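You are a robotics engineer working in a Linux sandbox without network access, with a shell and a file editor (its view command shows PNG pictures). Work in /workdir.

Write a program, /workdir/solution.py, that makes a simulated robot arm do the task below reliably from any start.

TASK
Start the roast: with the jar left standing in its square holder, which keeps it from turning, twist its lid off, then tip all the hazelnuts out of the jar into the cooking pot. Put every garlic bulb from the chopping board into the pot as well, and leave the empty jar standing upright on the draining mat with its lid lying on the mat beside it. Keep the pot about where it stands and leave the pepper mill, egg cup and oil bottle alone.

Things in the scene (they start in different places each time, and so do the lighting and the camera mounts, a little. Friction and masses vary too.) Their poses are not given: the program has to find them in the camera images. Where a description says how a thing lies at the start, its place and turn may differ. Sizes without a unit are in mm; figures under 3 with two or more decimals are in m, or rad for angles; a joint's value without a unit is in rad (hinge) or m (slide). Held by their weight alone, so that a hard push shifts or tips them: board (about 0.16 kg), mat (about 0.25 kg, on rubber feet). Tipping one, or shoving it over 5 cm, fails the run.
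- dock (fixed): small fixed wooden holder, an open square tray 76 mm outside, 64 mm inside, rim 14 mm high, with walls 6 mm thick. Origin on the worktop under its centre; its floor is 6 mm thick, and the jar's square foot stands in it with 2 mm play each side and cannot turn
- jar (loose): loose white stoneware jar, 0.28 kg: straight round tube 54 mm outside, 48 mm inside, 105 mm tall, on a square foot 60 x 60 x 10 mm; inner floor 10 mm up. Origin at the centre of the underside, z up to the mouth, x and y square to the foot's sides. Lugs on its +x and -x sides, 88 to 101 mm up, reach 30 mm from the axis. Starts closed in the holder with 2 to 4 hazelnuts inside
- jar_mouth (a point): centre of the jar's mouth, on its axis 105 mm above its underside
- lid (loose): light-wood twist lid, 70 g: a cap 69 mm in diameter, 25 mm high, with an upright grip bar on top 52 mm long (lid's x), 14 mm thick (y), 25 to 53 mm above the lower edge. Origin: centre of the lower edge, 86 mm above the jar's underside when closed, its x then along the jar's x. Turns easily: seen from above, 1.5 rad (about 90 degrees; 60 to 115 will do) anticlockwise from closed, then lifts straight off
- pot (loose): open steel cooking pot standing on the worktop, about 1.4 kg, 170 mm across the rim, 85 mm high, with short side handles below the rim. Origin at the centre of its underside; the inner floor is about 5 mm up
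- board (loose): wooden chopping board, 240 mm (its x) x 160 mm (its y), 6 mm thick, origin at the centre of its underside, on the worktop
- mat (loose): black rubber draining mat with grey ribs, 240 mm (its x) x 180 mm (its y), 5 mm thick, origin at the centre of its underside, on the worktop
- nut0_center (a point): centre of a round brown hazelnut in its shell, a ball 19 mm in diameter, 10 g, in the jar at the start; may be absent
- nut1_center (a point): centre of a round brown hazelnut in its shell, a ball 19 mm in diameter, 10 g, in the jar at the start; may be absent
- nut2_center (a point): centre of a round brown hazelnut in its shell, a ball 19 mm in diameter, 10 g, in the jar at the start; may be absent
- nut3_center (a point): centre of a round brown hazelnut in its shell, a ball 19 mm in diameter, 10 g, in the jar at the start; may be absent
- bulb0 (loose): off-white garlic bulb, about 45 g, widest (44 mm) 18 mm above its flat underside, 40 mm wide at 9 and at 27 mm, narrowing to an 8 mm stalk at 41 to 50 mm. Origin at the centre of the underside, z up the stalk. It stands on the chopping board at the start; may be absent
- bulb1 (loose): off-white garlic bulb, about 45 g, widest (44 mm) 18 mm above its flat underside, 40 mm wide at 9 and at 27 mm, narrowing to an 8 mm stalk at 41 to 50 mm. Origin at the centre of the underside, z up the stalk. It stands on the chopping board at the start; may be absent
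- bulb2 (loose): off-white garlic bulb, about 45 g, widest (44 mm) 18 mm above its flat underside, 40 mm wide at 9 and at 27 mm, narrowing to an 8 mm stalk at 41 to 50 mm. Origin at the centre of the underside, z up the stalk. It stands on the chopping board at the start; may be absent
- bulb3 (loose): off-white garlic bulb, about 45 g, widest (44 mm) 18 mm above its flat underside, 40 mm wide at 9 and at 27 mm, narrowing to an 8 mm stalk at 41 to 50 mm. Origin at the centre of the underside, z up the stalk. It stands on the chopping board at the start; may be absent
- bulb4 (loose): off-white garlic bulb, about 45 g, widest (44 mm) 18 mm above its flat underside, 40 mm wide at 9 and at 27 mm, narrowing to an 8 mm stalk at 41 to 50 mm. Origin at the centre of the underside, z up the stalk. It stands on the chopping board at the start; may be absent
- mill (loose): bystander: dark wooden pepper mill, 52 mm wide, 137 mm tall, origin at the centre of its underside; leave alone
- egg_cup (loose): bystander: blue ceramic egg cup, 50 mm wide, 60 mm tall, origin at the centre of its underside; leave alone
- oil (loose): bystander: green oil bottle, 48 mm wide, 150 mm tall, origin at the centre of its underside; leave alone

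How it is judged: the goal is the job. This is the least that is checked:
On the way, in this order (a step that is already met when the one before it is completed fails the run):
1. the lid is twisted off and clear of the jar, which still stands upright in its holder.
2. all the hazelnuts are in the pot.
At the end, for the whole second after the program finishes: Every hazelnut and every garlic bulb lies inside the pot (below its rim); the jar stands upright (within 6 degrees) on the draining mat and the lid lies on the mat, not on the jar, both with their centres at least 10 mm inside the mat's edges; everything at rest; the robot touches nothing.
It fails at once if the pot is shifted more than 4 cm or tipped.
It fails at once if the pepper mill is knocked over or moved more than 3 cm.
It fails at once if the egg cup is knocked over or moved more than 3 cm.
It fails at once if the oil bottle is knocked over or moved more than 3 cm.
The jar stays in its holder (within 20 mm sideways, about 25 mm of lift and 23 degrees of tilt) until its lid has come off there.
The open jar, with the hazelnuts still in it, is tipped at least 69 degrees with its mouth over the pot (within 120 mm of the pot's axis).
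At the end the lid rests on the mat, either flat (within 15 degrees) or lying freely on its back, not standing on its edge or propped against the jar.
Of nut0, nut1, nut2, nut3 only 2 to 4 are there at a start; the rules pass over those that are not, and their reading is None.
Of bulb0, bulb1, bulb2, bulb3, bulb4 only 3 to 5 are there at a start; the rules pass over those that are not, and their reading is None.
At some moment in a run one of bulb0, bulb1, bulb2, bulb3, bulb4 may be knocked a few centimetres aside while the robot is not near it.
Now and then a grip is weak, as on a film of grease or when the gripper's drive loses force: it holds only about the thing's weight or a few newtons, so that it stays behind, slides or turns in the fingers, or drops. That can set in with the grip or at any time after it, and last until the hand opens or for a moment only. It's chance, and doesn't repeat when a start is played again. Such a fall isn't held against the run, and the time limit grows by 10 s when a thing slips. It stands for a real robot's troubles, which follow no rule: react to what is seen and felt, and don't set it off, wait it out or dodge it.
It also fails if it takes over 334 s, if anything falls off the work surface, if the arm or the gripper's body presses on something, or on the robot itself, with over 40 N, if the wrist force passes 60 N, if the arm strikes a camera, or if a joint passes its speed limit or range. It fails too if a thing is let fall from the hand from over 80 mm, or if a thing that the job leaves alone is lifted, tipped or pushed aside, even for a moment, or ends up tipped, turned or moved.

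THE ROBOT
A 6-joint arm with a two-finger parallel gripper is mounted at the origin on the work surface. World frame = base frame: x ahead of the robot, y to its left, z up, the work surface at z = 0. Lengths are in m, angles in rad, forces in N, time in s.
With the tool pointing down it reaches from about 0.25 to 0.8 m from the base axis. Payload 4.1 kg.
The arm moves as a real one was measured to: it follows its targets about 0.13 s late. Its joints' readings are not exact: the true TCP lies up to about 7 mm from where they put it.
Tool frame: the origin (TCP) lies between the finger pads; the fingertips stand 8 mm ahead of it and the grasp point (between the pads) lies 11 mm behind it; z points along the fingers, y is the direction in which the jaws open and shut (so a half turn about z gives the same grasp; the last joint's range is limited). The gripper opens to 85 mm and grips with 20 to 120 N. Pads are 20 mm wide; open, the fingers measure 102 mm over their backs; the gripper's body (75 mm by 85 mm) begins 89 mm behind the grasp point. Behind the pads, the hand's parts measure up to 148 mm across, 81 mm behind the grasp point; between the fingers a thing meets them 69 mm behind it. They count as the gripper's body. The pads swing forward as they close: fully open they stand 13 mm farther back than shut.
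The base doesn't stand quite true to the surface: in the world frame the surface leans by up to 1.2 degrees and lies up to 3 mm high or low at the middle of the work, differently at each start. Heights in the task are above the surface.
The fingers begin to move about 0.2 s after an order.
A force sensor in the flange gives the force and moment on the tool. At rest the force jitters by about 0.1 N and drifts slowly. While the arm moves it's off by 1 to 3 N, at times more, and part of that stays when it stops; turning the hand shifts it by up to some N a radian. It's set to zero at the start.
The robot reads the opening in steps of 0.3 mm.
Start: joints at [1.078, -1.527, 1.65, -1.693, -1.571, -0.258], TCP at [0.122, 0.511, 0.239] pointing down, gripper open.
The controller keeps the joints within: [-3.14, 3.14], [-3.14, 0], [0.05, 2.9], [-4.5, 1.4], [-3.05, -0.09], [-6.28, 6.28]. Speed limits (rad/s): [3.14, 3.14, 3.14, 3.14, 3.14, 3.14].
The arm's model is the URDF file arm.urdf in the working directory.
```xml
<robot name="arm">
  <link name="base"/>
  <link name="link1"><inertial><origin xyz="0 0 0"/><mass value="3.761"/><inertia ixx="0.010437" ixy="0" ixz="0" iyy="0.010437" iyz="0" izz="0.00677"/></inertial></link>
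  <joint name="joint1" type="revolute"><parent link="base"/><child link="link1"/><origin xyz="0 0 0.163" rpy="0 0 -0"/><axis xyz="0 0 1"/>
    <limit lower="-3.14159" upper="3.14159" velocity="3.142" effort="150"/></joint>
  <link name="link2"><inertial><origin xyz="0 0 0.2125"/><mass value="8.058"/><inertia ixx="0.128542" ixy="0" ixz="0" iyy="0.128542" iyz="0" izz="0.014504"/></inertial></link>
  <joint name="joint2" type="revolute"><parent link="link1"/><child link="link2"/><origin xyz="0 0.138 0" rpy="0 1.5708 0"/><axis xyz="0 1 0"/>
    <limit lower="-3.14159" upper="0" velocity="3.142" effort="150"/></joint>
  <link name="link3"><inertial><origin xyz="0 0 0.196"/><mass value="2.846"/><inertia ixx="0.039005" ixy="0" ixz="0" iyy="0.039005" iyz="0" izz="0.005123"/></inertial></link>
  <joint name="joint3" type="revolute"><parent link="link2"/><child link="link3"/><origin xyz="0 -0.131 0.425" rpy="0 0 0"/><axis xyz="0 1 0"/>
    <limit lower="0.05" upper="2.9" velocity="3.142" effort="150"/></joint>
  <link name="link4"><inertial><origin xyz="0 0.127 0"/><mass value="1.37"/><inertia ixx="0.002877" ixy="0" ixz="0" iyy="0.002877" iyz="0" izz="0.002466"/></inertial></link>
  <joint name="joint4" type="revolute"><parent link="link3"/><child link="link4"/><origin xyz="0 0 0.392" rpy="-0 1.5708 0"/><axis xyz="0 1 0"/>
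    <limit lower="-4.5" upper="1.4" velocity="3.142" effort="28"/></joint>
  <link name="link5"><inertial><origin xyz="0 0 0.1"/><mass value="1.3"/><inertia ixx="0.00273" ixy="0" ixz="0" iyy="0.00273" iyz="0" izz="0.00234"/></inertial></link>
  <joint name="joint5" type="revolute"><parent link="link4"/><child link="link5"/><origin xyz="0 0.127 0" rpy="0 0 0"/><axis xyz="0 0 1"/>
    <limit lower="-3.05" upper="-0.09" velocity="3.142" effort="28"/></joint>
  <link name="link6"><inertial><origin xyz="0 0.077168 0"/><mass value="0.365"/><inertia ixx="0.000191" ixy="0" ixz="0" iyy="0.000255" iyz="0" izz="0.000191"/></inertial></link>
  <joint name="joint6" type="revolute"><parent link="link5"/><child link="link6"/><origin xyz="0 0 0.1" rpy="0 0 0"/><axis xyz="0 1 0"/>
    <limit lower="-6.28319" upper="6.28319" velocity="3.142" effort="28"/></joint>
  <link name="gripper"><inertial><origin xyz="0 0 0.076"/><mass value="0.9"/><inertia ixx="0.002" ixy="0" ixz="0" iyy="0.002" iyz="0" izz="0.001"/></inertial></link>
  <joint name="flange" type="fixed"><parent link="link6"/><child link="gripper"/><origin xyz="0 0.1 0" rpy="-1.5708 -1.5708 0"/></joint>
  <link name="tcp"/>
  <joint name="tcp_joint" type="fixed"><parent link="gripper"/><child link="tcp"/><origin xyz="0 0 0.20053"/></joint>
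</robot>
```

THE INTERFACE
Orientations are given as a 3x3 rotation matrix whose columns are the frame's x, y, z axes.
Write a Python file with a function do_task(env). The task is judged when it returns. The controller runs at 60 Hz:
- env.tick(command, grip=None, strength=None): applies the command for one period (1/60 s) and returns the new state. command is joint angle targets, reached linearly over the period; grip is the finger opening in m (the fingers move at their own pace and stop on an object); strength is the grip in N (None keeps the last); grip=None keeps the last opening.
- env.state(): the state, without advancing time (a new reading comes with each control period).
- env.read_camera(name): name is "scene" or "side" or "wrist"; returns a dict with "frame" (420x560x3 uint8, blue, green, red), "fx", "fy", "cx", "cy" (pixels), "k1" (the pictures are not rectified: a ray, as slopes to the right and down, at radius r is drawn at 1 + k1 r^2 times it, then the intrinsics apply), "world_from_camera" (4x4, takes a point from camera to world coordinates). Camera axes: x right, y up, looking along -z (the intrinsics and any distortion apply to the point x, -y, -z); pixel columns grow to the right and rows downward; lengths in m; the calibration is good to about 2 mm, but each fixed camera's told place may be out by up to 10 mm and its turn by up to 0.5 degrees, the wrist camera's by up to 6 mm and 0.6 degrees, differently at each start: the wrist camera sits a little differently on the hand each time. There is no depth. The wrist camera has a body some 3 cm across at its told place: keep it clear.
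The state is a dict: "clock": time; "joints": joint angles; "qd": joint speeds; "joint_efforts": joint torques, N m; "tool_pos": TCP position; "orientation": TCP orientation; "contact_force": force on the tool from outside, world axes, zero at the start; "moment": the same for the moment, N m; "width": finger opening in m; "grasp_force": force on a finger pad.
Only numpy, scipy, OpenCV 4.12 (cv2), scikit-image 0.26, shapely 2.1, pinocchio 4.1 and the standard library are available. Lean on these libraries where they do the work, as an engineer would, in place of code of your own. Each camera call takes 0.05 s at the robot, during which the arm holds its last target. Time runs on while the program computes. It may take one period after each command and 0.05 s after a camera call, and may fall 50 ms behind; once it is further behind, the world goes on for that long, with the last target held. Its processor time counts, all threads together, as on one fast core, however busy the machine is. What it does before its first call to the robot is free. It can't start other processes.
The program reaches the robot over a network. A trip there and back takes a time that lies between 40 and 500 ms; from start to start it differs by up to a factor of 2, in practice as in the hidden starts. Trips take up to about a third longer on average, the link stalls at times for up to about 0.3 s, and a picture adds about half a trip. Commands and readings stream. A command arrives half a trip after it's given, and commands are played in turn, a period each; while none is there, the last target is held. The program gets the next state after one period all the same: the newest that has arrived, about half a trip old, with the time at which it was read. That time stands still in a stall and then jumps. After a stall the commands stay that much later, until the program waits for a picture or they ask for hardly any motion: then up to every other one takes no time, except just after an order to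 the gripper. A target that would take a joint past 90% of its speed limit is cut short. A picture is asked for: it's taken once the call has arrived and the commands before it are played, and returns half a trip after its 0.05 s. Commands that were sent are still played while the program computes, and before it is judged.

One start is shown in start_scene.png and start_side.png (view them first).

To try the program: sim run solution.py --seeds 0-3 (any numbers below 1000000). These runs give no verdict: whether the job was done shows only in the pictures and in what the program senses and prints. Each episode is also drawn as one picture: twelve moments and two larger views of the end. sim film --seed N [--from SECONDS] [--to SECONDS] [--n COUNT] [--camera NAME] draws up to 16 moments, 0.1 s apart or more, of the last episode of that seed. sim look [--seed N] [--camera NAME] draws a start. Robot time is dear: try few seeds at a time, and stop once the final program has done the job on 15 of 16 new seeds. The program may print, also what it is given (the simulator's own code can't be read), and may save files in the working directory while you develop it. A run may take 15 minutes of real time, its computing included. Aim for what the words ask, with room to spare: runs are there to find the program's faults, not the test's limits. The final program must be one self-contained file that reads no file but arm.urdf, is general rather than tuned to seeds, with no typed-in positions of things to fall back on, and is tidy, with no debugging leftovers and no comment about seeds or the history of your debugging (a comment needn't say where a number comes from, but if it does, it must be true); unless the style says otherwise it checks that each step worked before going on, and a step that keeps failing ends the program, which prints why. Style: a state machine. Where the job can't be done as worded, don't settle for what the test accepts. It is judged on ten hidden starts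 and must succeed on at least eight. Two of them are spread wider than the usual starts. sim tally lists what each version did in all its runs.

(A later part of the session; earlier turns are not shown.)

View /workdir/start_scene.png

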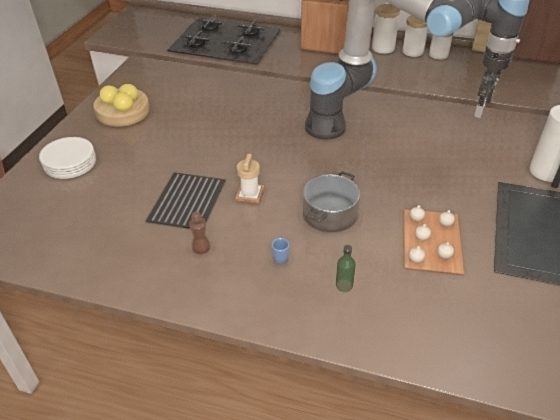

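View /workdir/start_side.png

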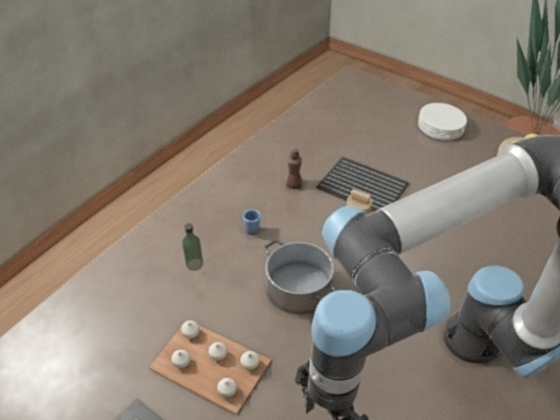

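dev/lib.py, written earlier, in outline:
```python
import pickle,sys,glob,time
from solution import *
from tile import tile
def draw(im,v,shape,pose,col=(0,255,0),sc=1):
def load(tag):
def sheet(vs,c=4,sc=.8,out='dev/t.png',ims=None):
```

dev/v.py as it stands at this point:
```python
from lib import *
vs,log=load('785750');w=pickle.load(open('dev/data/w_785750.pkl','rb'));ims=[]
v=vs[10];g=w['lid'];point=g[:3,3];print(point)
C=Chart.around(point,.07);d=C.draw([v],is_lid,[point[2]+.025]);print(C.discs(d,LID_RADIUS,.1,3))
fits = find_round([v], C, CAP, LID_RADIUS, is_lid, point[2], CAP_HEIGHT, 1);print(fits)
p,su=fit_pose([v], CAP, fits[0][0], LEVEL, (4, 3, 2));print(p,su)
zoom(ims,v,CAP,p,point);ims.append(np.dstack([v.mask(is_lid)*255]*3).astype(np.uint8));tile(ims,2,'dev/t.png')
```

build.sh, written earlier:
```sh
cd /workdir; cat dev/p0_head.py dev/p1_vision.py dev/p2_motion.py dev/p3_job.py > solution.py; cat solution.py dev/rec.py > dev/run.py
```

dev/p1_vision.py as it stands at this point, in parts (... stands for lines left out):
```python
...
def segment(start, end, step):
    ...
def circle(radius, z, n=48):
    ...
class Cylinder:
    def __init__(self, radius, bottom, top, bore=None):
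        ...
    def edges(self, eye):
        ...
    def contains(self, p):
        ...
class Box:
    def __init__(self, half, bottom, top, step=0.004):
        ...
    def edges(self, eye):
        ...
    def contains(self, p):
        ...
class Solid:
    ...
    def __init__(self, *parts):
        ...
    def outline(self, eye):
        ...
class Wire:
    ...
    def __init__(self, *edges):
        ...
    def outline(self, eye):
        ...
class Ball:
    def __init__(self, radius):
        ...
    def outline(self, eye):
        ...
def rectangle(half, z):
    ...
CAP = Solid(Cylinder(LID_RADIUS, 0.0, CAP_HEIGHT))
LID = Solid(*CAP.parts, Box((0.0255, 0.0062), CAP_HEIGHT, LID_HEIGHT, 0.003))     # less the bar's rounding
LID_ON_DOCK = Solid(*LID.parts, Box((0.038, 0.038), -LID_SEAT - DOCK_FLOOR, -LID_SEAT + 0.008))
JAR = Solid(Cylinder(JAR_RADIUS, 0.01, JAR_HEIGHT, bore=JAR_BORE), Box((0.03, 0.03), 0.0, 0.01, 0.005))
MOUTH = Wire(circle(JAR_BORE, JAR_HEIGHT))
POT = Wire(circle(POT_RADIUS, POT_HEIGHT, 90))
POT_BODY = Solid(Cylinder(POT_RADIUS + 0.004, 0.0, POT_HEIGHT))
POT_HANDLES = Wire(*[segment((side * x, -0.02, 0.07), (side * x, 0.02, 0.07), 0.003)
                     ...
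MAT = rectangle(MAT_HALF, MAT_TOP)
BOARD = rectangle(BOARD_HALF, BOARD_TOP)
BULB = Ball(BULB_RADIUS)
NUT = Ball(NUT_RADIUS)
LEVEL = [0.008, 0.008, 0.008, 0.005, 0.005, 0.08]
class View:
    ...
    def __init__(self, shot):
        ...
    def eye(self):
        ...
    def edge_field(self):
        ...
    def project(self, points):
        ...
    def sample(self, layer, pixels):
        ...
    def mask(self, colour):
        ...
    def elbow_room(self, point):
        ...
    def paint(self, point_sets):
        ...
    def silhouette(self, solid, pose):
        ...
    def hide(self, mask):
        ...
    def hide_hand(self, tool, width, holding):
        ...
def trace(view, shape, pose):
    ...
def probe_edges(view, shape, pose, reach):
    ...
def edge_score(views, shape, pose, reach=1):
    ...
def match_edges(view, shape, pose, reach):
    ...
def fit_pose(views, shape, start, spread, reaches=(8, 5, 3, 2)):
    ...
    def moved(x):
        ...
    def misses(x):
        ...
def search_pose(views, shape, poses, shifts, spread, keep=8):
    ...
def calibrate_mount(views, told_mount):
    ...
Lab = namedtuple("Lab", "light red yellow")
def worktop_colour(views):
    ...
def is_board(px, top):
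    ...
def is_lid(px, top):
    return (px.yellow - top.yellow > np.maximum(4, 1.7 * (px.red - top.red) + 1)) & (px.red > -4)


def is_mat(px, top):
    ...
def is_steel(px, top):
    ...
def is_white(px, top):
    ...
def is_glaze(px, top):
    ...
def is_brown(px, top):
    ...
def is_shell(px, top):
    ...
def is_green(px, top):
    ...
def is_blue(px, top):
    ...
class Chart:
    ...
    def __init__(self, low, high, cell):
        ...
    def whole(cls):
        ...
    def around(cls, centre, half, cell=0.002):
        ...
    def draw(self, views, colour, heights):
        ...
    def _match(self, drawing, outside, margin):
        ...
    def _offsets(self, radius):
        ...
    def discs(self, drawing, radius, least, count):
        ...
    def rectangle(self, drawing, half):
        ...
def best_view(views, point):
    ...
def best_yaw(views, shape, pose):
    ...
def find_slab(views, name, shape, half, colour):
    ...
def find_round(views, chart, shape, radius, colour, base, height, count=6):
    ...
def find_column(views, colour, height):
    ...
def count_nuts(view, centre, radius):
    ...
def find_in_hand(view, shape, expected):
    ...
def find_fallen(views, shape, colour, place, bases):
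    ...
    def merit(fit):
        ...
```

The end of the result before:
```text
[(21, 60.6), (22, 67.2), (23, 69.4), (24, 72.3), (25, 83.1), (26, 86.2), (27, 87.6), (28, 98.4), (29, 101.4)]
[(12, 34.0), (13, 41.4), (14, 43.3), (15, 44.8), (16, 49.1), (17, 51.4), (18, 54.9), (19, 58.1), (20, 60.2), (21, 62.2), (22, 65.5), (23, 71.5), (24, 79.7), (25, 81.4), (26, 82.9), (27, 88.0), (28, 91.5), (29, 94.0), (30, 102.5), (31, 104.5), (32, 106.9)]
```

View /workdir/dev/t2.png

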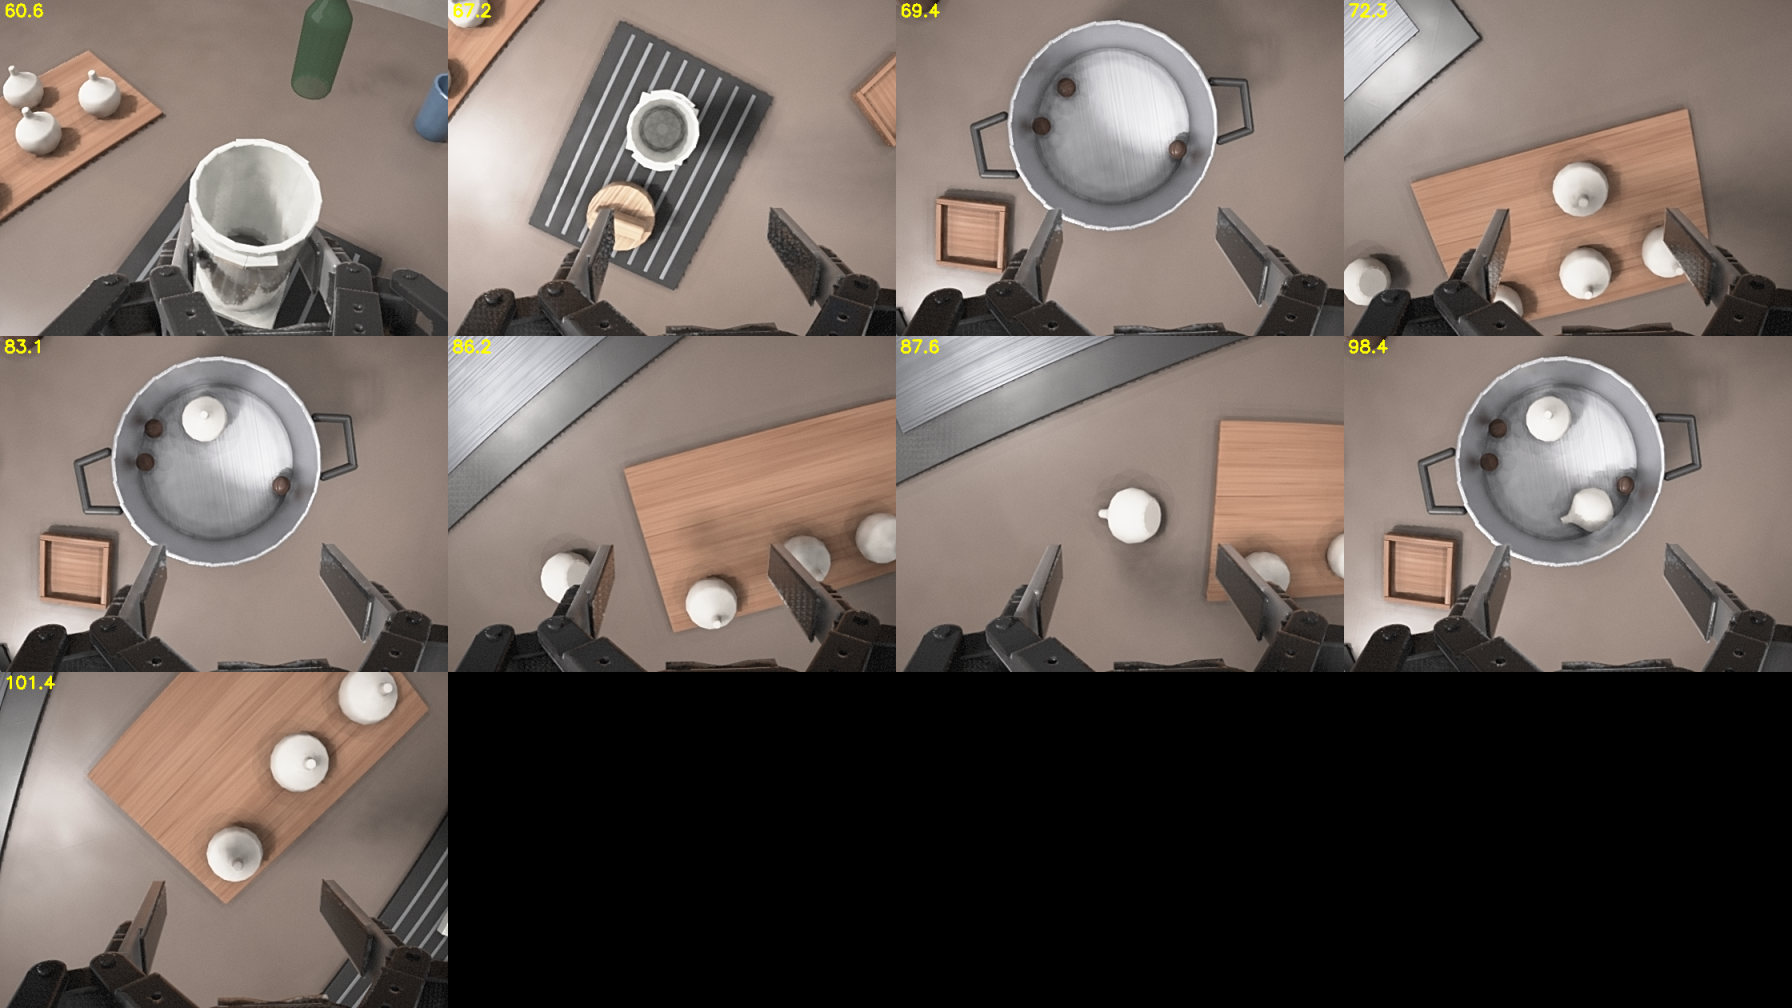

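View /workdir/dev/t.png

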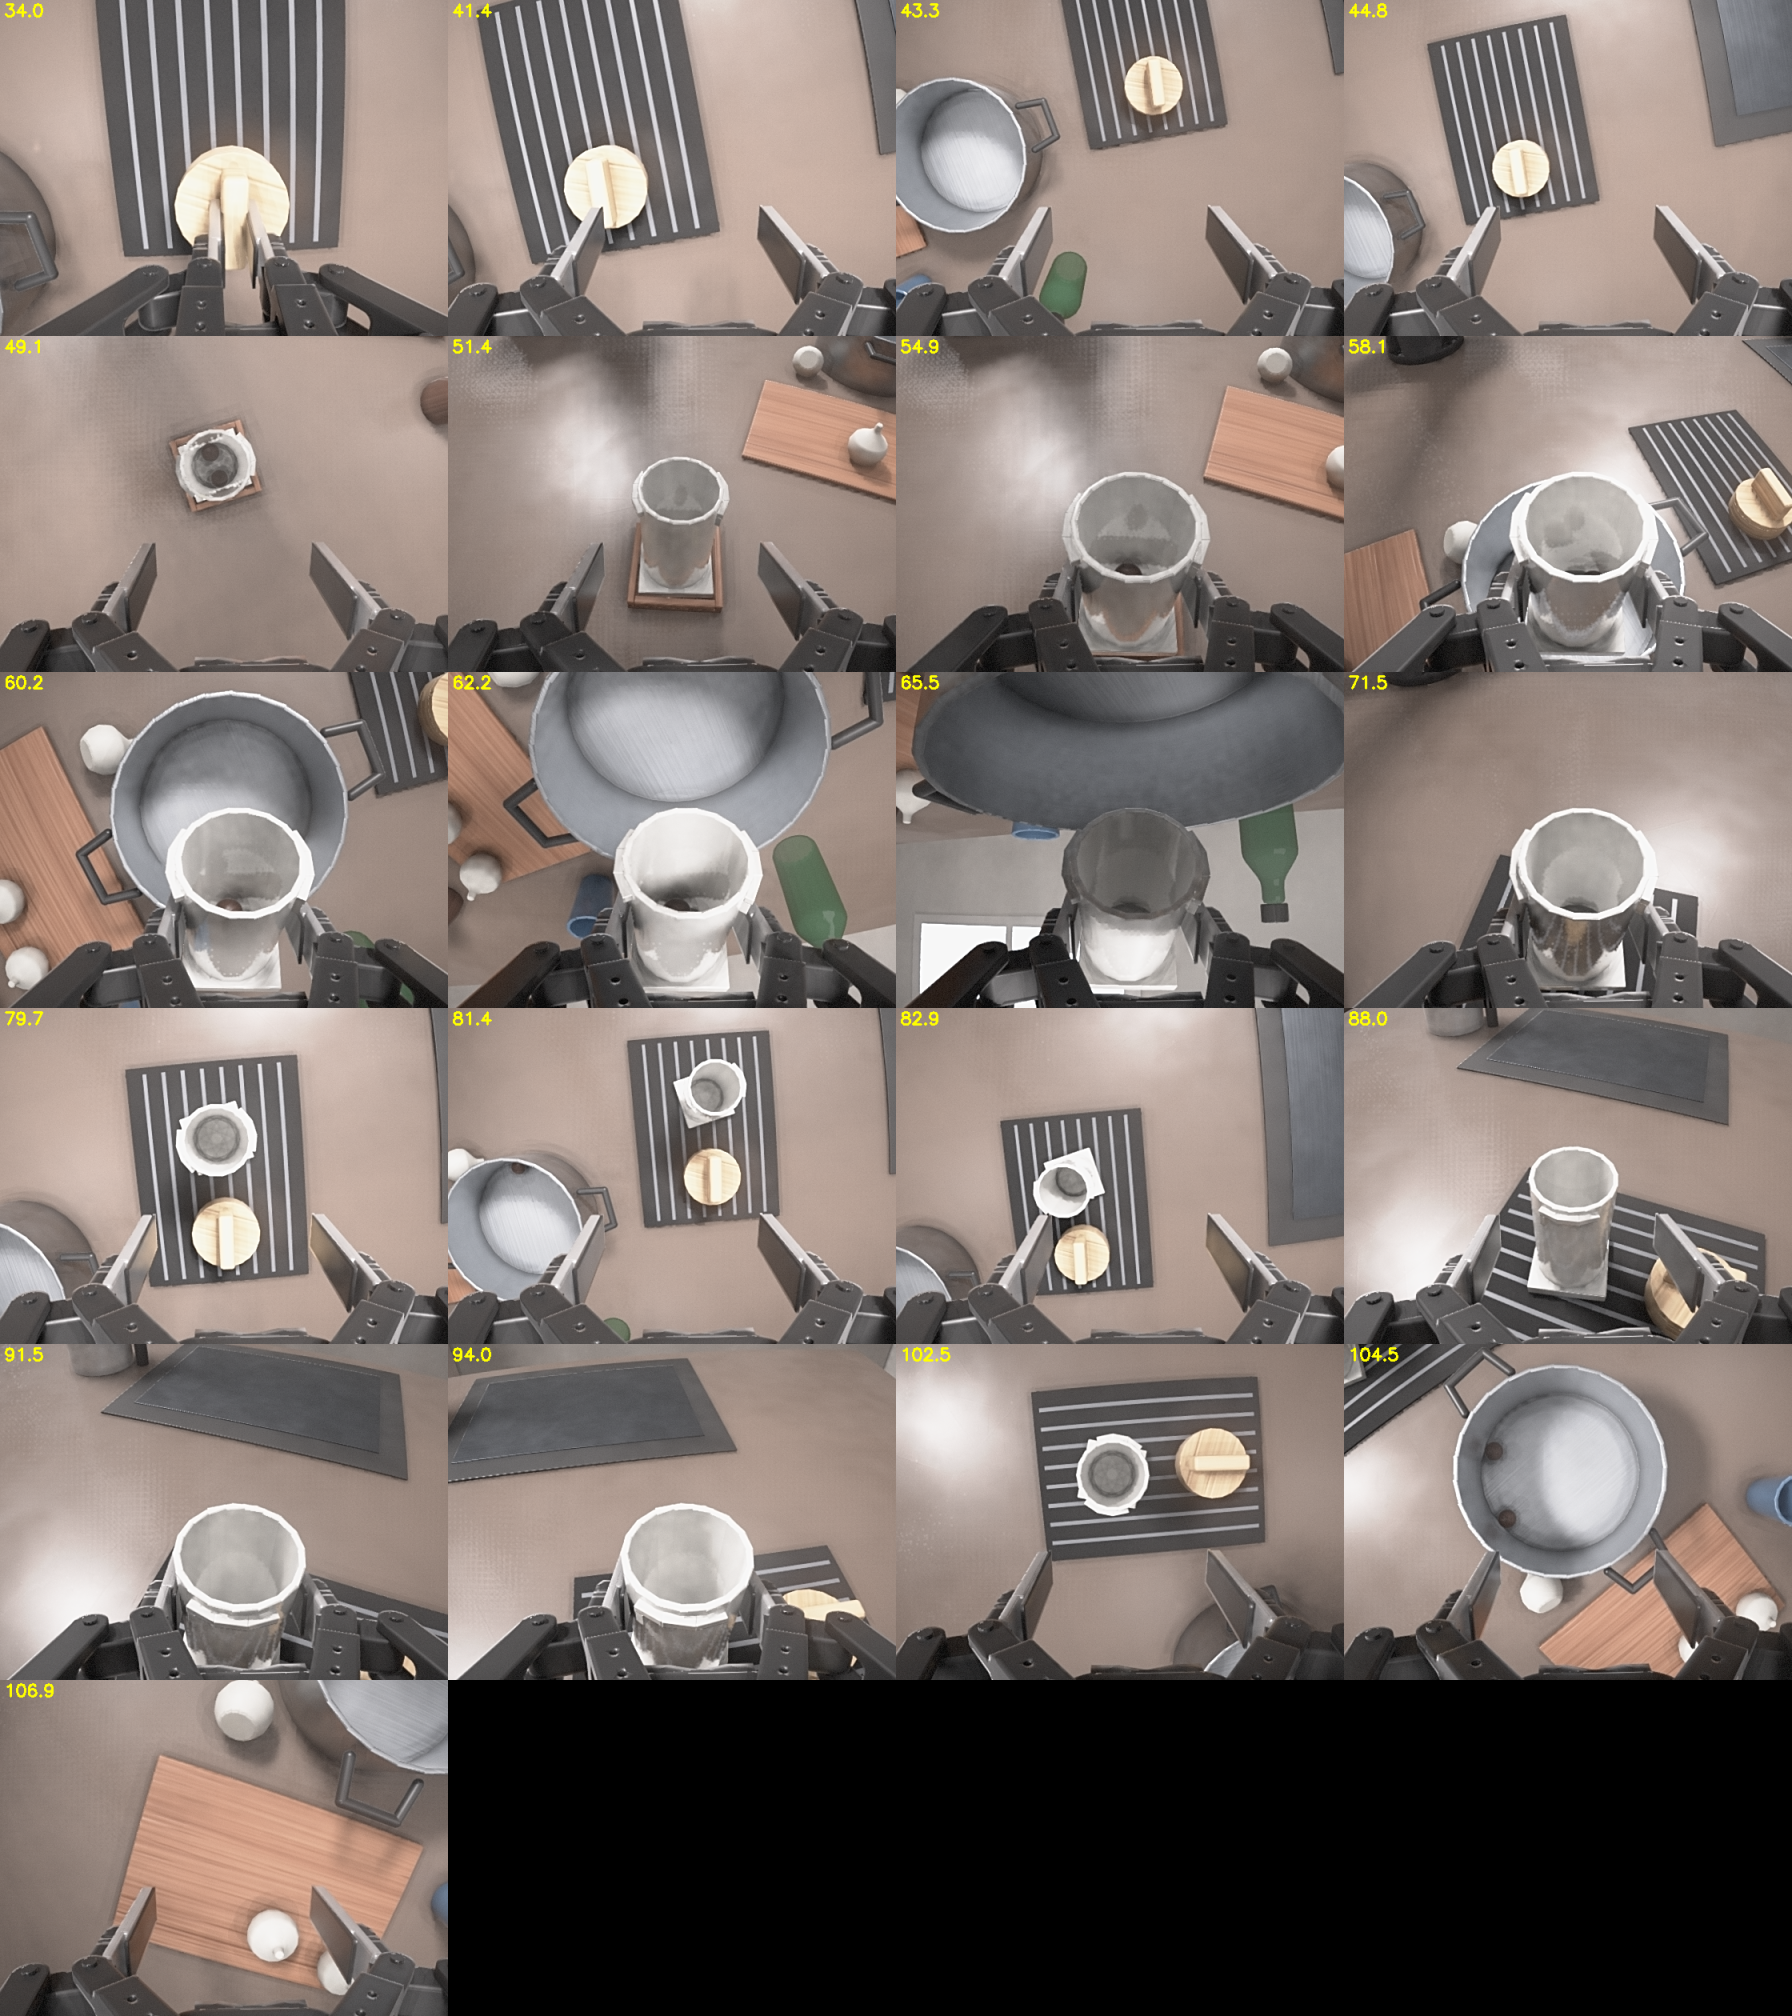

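```bash
cd /workdir; cat > dev/v.py <<'E'
from lib import *
vs,log=load('861769');w=pickle.load(open('dev/data/w_861769.pkl','rb'));ims=[];print(vs[1].worktop,w['mat'][:3,3],w['lid'][:3,3],w['jar'][:3,3])
v=vs[13];point=np.r_[w['lid'][:2,3],w['mat'][2,3]+.005]
C=Chart.around(point,.07);d=C.draw([v],is_lid,[point[2]+.025]);print(C.discs(d,LID_RADIUS,.1,3),v.lab[235,175],v.lab[215,215])
fits = find_round([v], C, CAP, LID_RADIUS, is_lid, point[2], CAP_HEIGHT, 1);print(fits)
p,su=fit_pose([v], CAP, fits[0][0], LEVEL, (4, 3, 2));print(p[:3,3],su)
zoom(ims,v,CAP,p,point);ims.append(np.dstack([v.mask(is_lid)*255]*3).astype(np.uint8))
v=vs[24];g=make_pose([*v.eye[:2],point[2]]);print(v.eye)
shifts = grid(*[np.arange(-0.02, 0.021, 0.002)] * 2, [0.0])
(p, su), = search_pose([v], MOUTH, [g], shifts, [0.003, 0.003, 0.002, 0.003, 0.003, 0.001]);print(p[:3,3]-g[:3,3],su);zoom(ims,v,MOUTH,p,transform(p,.105*UP))
v=vs[16];zoom(ims,v,MOUTH,moved_by(w['dock'],.006*UP),w['dock'][:3,3]);ims.append(np.dstack([v.mask(is_shell)*255]*3).astype(np.uint8));print(v.lab[146,265],v.lab[178,274],v.lab[160,280])
for tag,ks in (('861769',[k for k in range(32,len(vs)) if abs(vs[k].eye[2]-.36)<.02]),('785750',[28])):
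    vs,log=load(tag)
    for k in ks:
        v=vs[k];ims+=[v.image,cv2.applyColorMap(np.clip(v.lab[...,2]*12+128,0,255).astype(np.uint8),cv2.COLORMAP_TURBO)]
tile(ims,4,'dev/t.png',.7)
E
python dev/v.py
```

View /workdir/dev/t.png

```text
Lab(light=np.float32(48.40856), red=np.float32(6.2763596), yellow=np.float32(10.5545025)) [0.4683 0.3629 0.0036] [0.5285 0.362  0.0317] [0.4277 0.3606 0.0058]
[array([0.5285, 0.366 ])] [91.7145 -0.4906 12.1814] [94.4548 -1.1841 12.5413]
[]
Traceback (most recent call last):
  File "/workdir/dev/v.py", line 6, in <module>
    p,su=fit_pose([v], CAP, fits[0][0], LEVEL, (4, 3, 2));print(p[:3,3],su)
                            ~~~~^^^
IndexError: list index out of range
```

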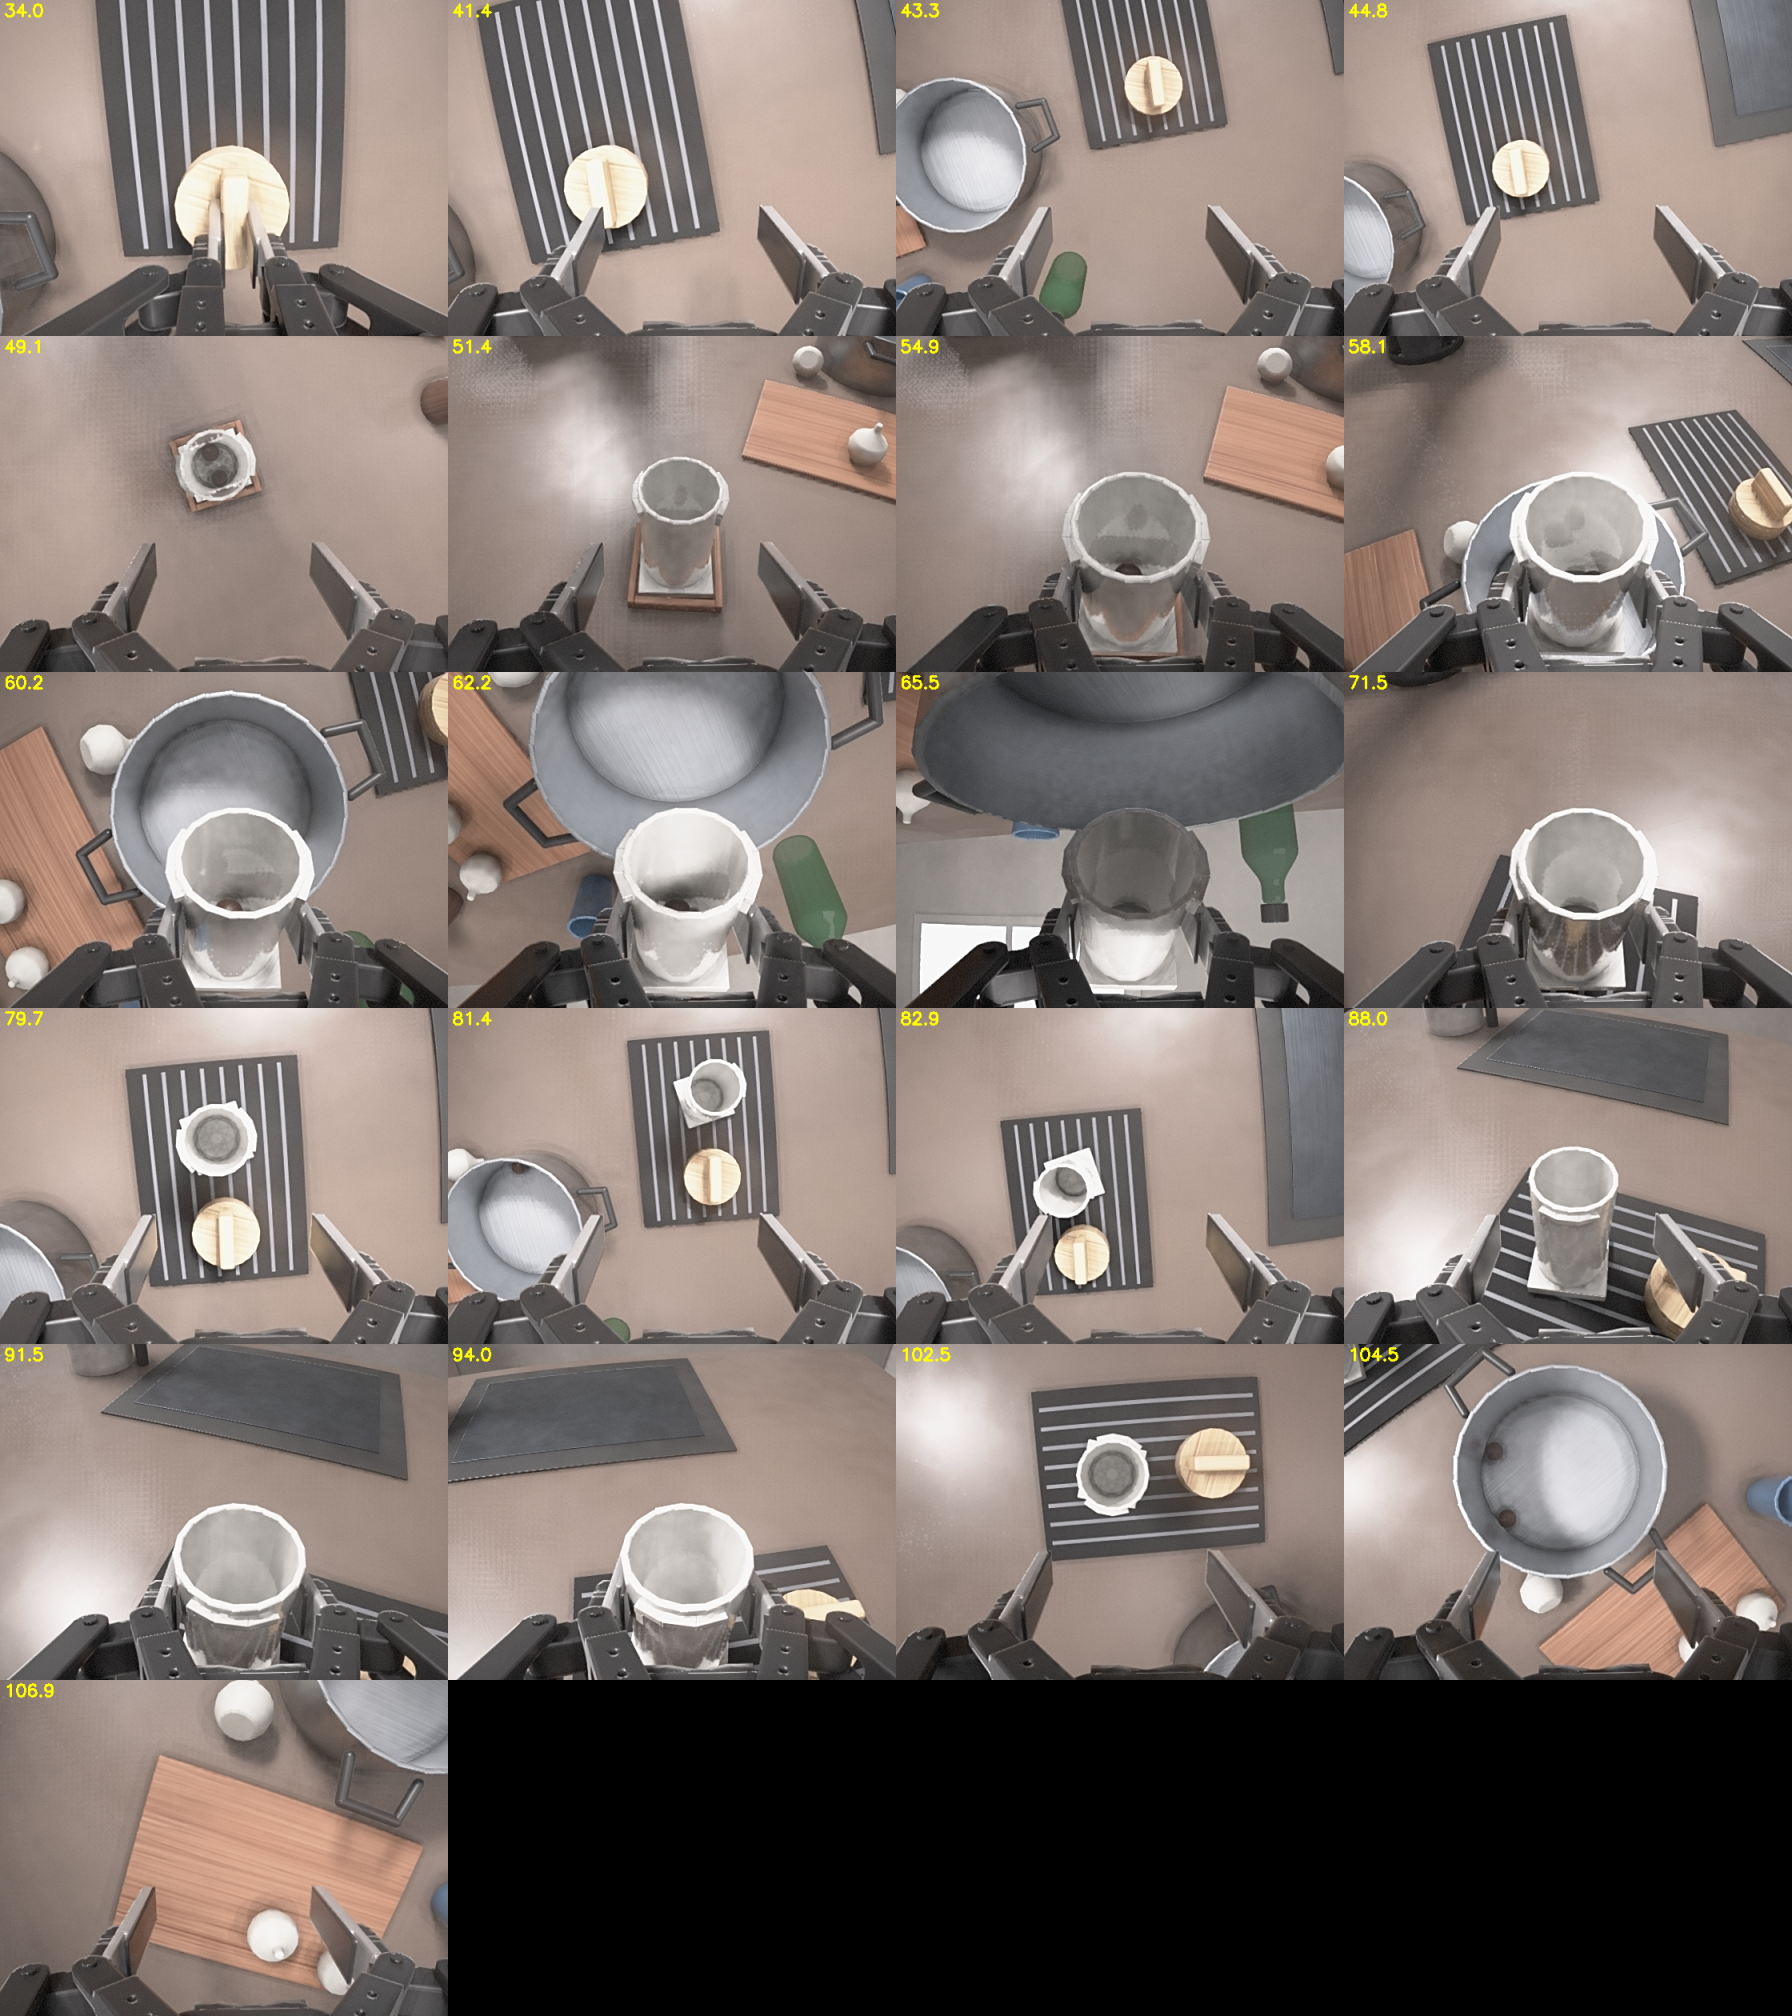

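```bash
cd /workdir; python - <<'E'
s=open('dev/p1_vision.py').read()
s=s.replace("    return (px.yellow - top.yellow > np.maximum(4, 1.7 * (px.red - top.red) + 1)) & (px.red > -4)",
"""    redder, yellower = px.red - top.red, px.yellow - top.yellow
    washed_out = (px.light > 80) & (yellower - redder > 4.5)
    return ((yellower > np.maximum(4, 1.7 * redder + 1)) | washed_out) & (px.red > -4)""")
open('dev/p1_vision.py','w').write(s)
E
sh dev/build.sh; python dev/v.py
```

View /workdir/dev/t.png

```text
Lab(light=np.float32(48.40856), red=np.float32(6.2763596), yellow=np.float32(10.5545025)) [0.4683 0.3629 0.0036] [0.5285 0.362  0.0317] [0.4277 0.3606 0.0058]
[array([0.5265, 0.364 ])] [91.7145 -0.4906 12.1814] [94.4548 -1.1841 12.5413]
[(array([[ 1.    , -0.    , -0.0001,  0.5284],
       [ 0.    ,  1.    ,  0.0009,  0.3627],
       [ 0.0001, -0.0009,  1.    ,  0.0063],
       [ 0.    ,  0.    ,  0.    ,  1.    ]]), 0.8513513513513513)]
[0.5284 0.3627 0.0062] 0.8513513513513513
[0.4283 0.363  0.3668]
[ 0.0053 -0.0009  0.0035] 0.36538461538461536
[34.553   3.1035  3.7613] [31.3551  2.8772  3.6401] [52.1269  1.0019  2.2715]
```

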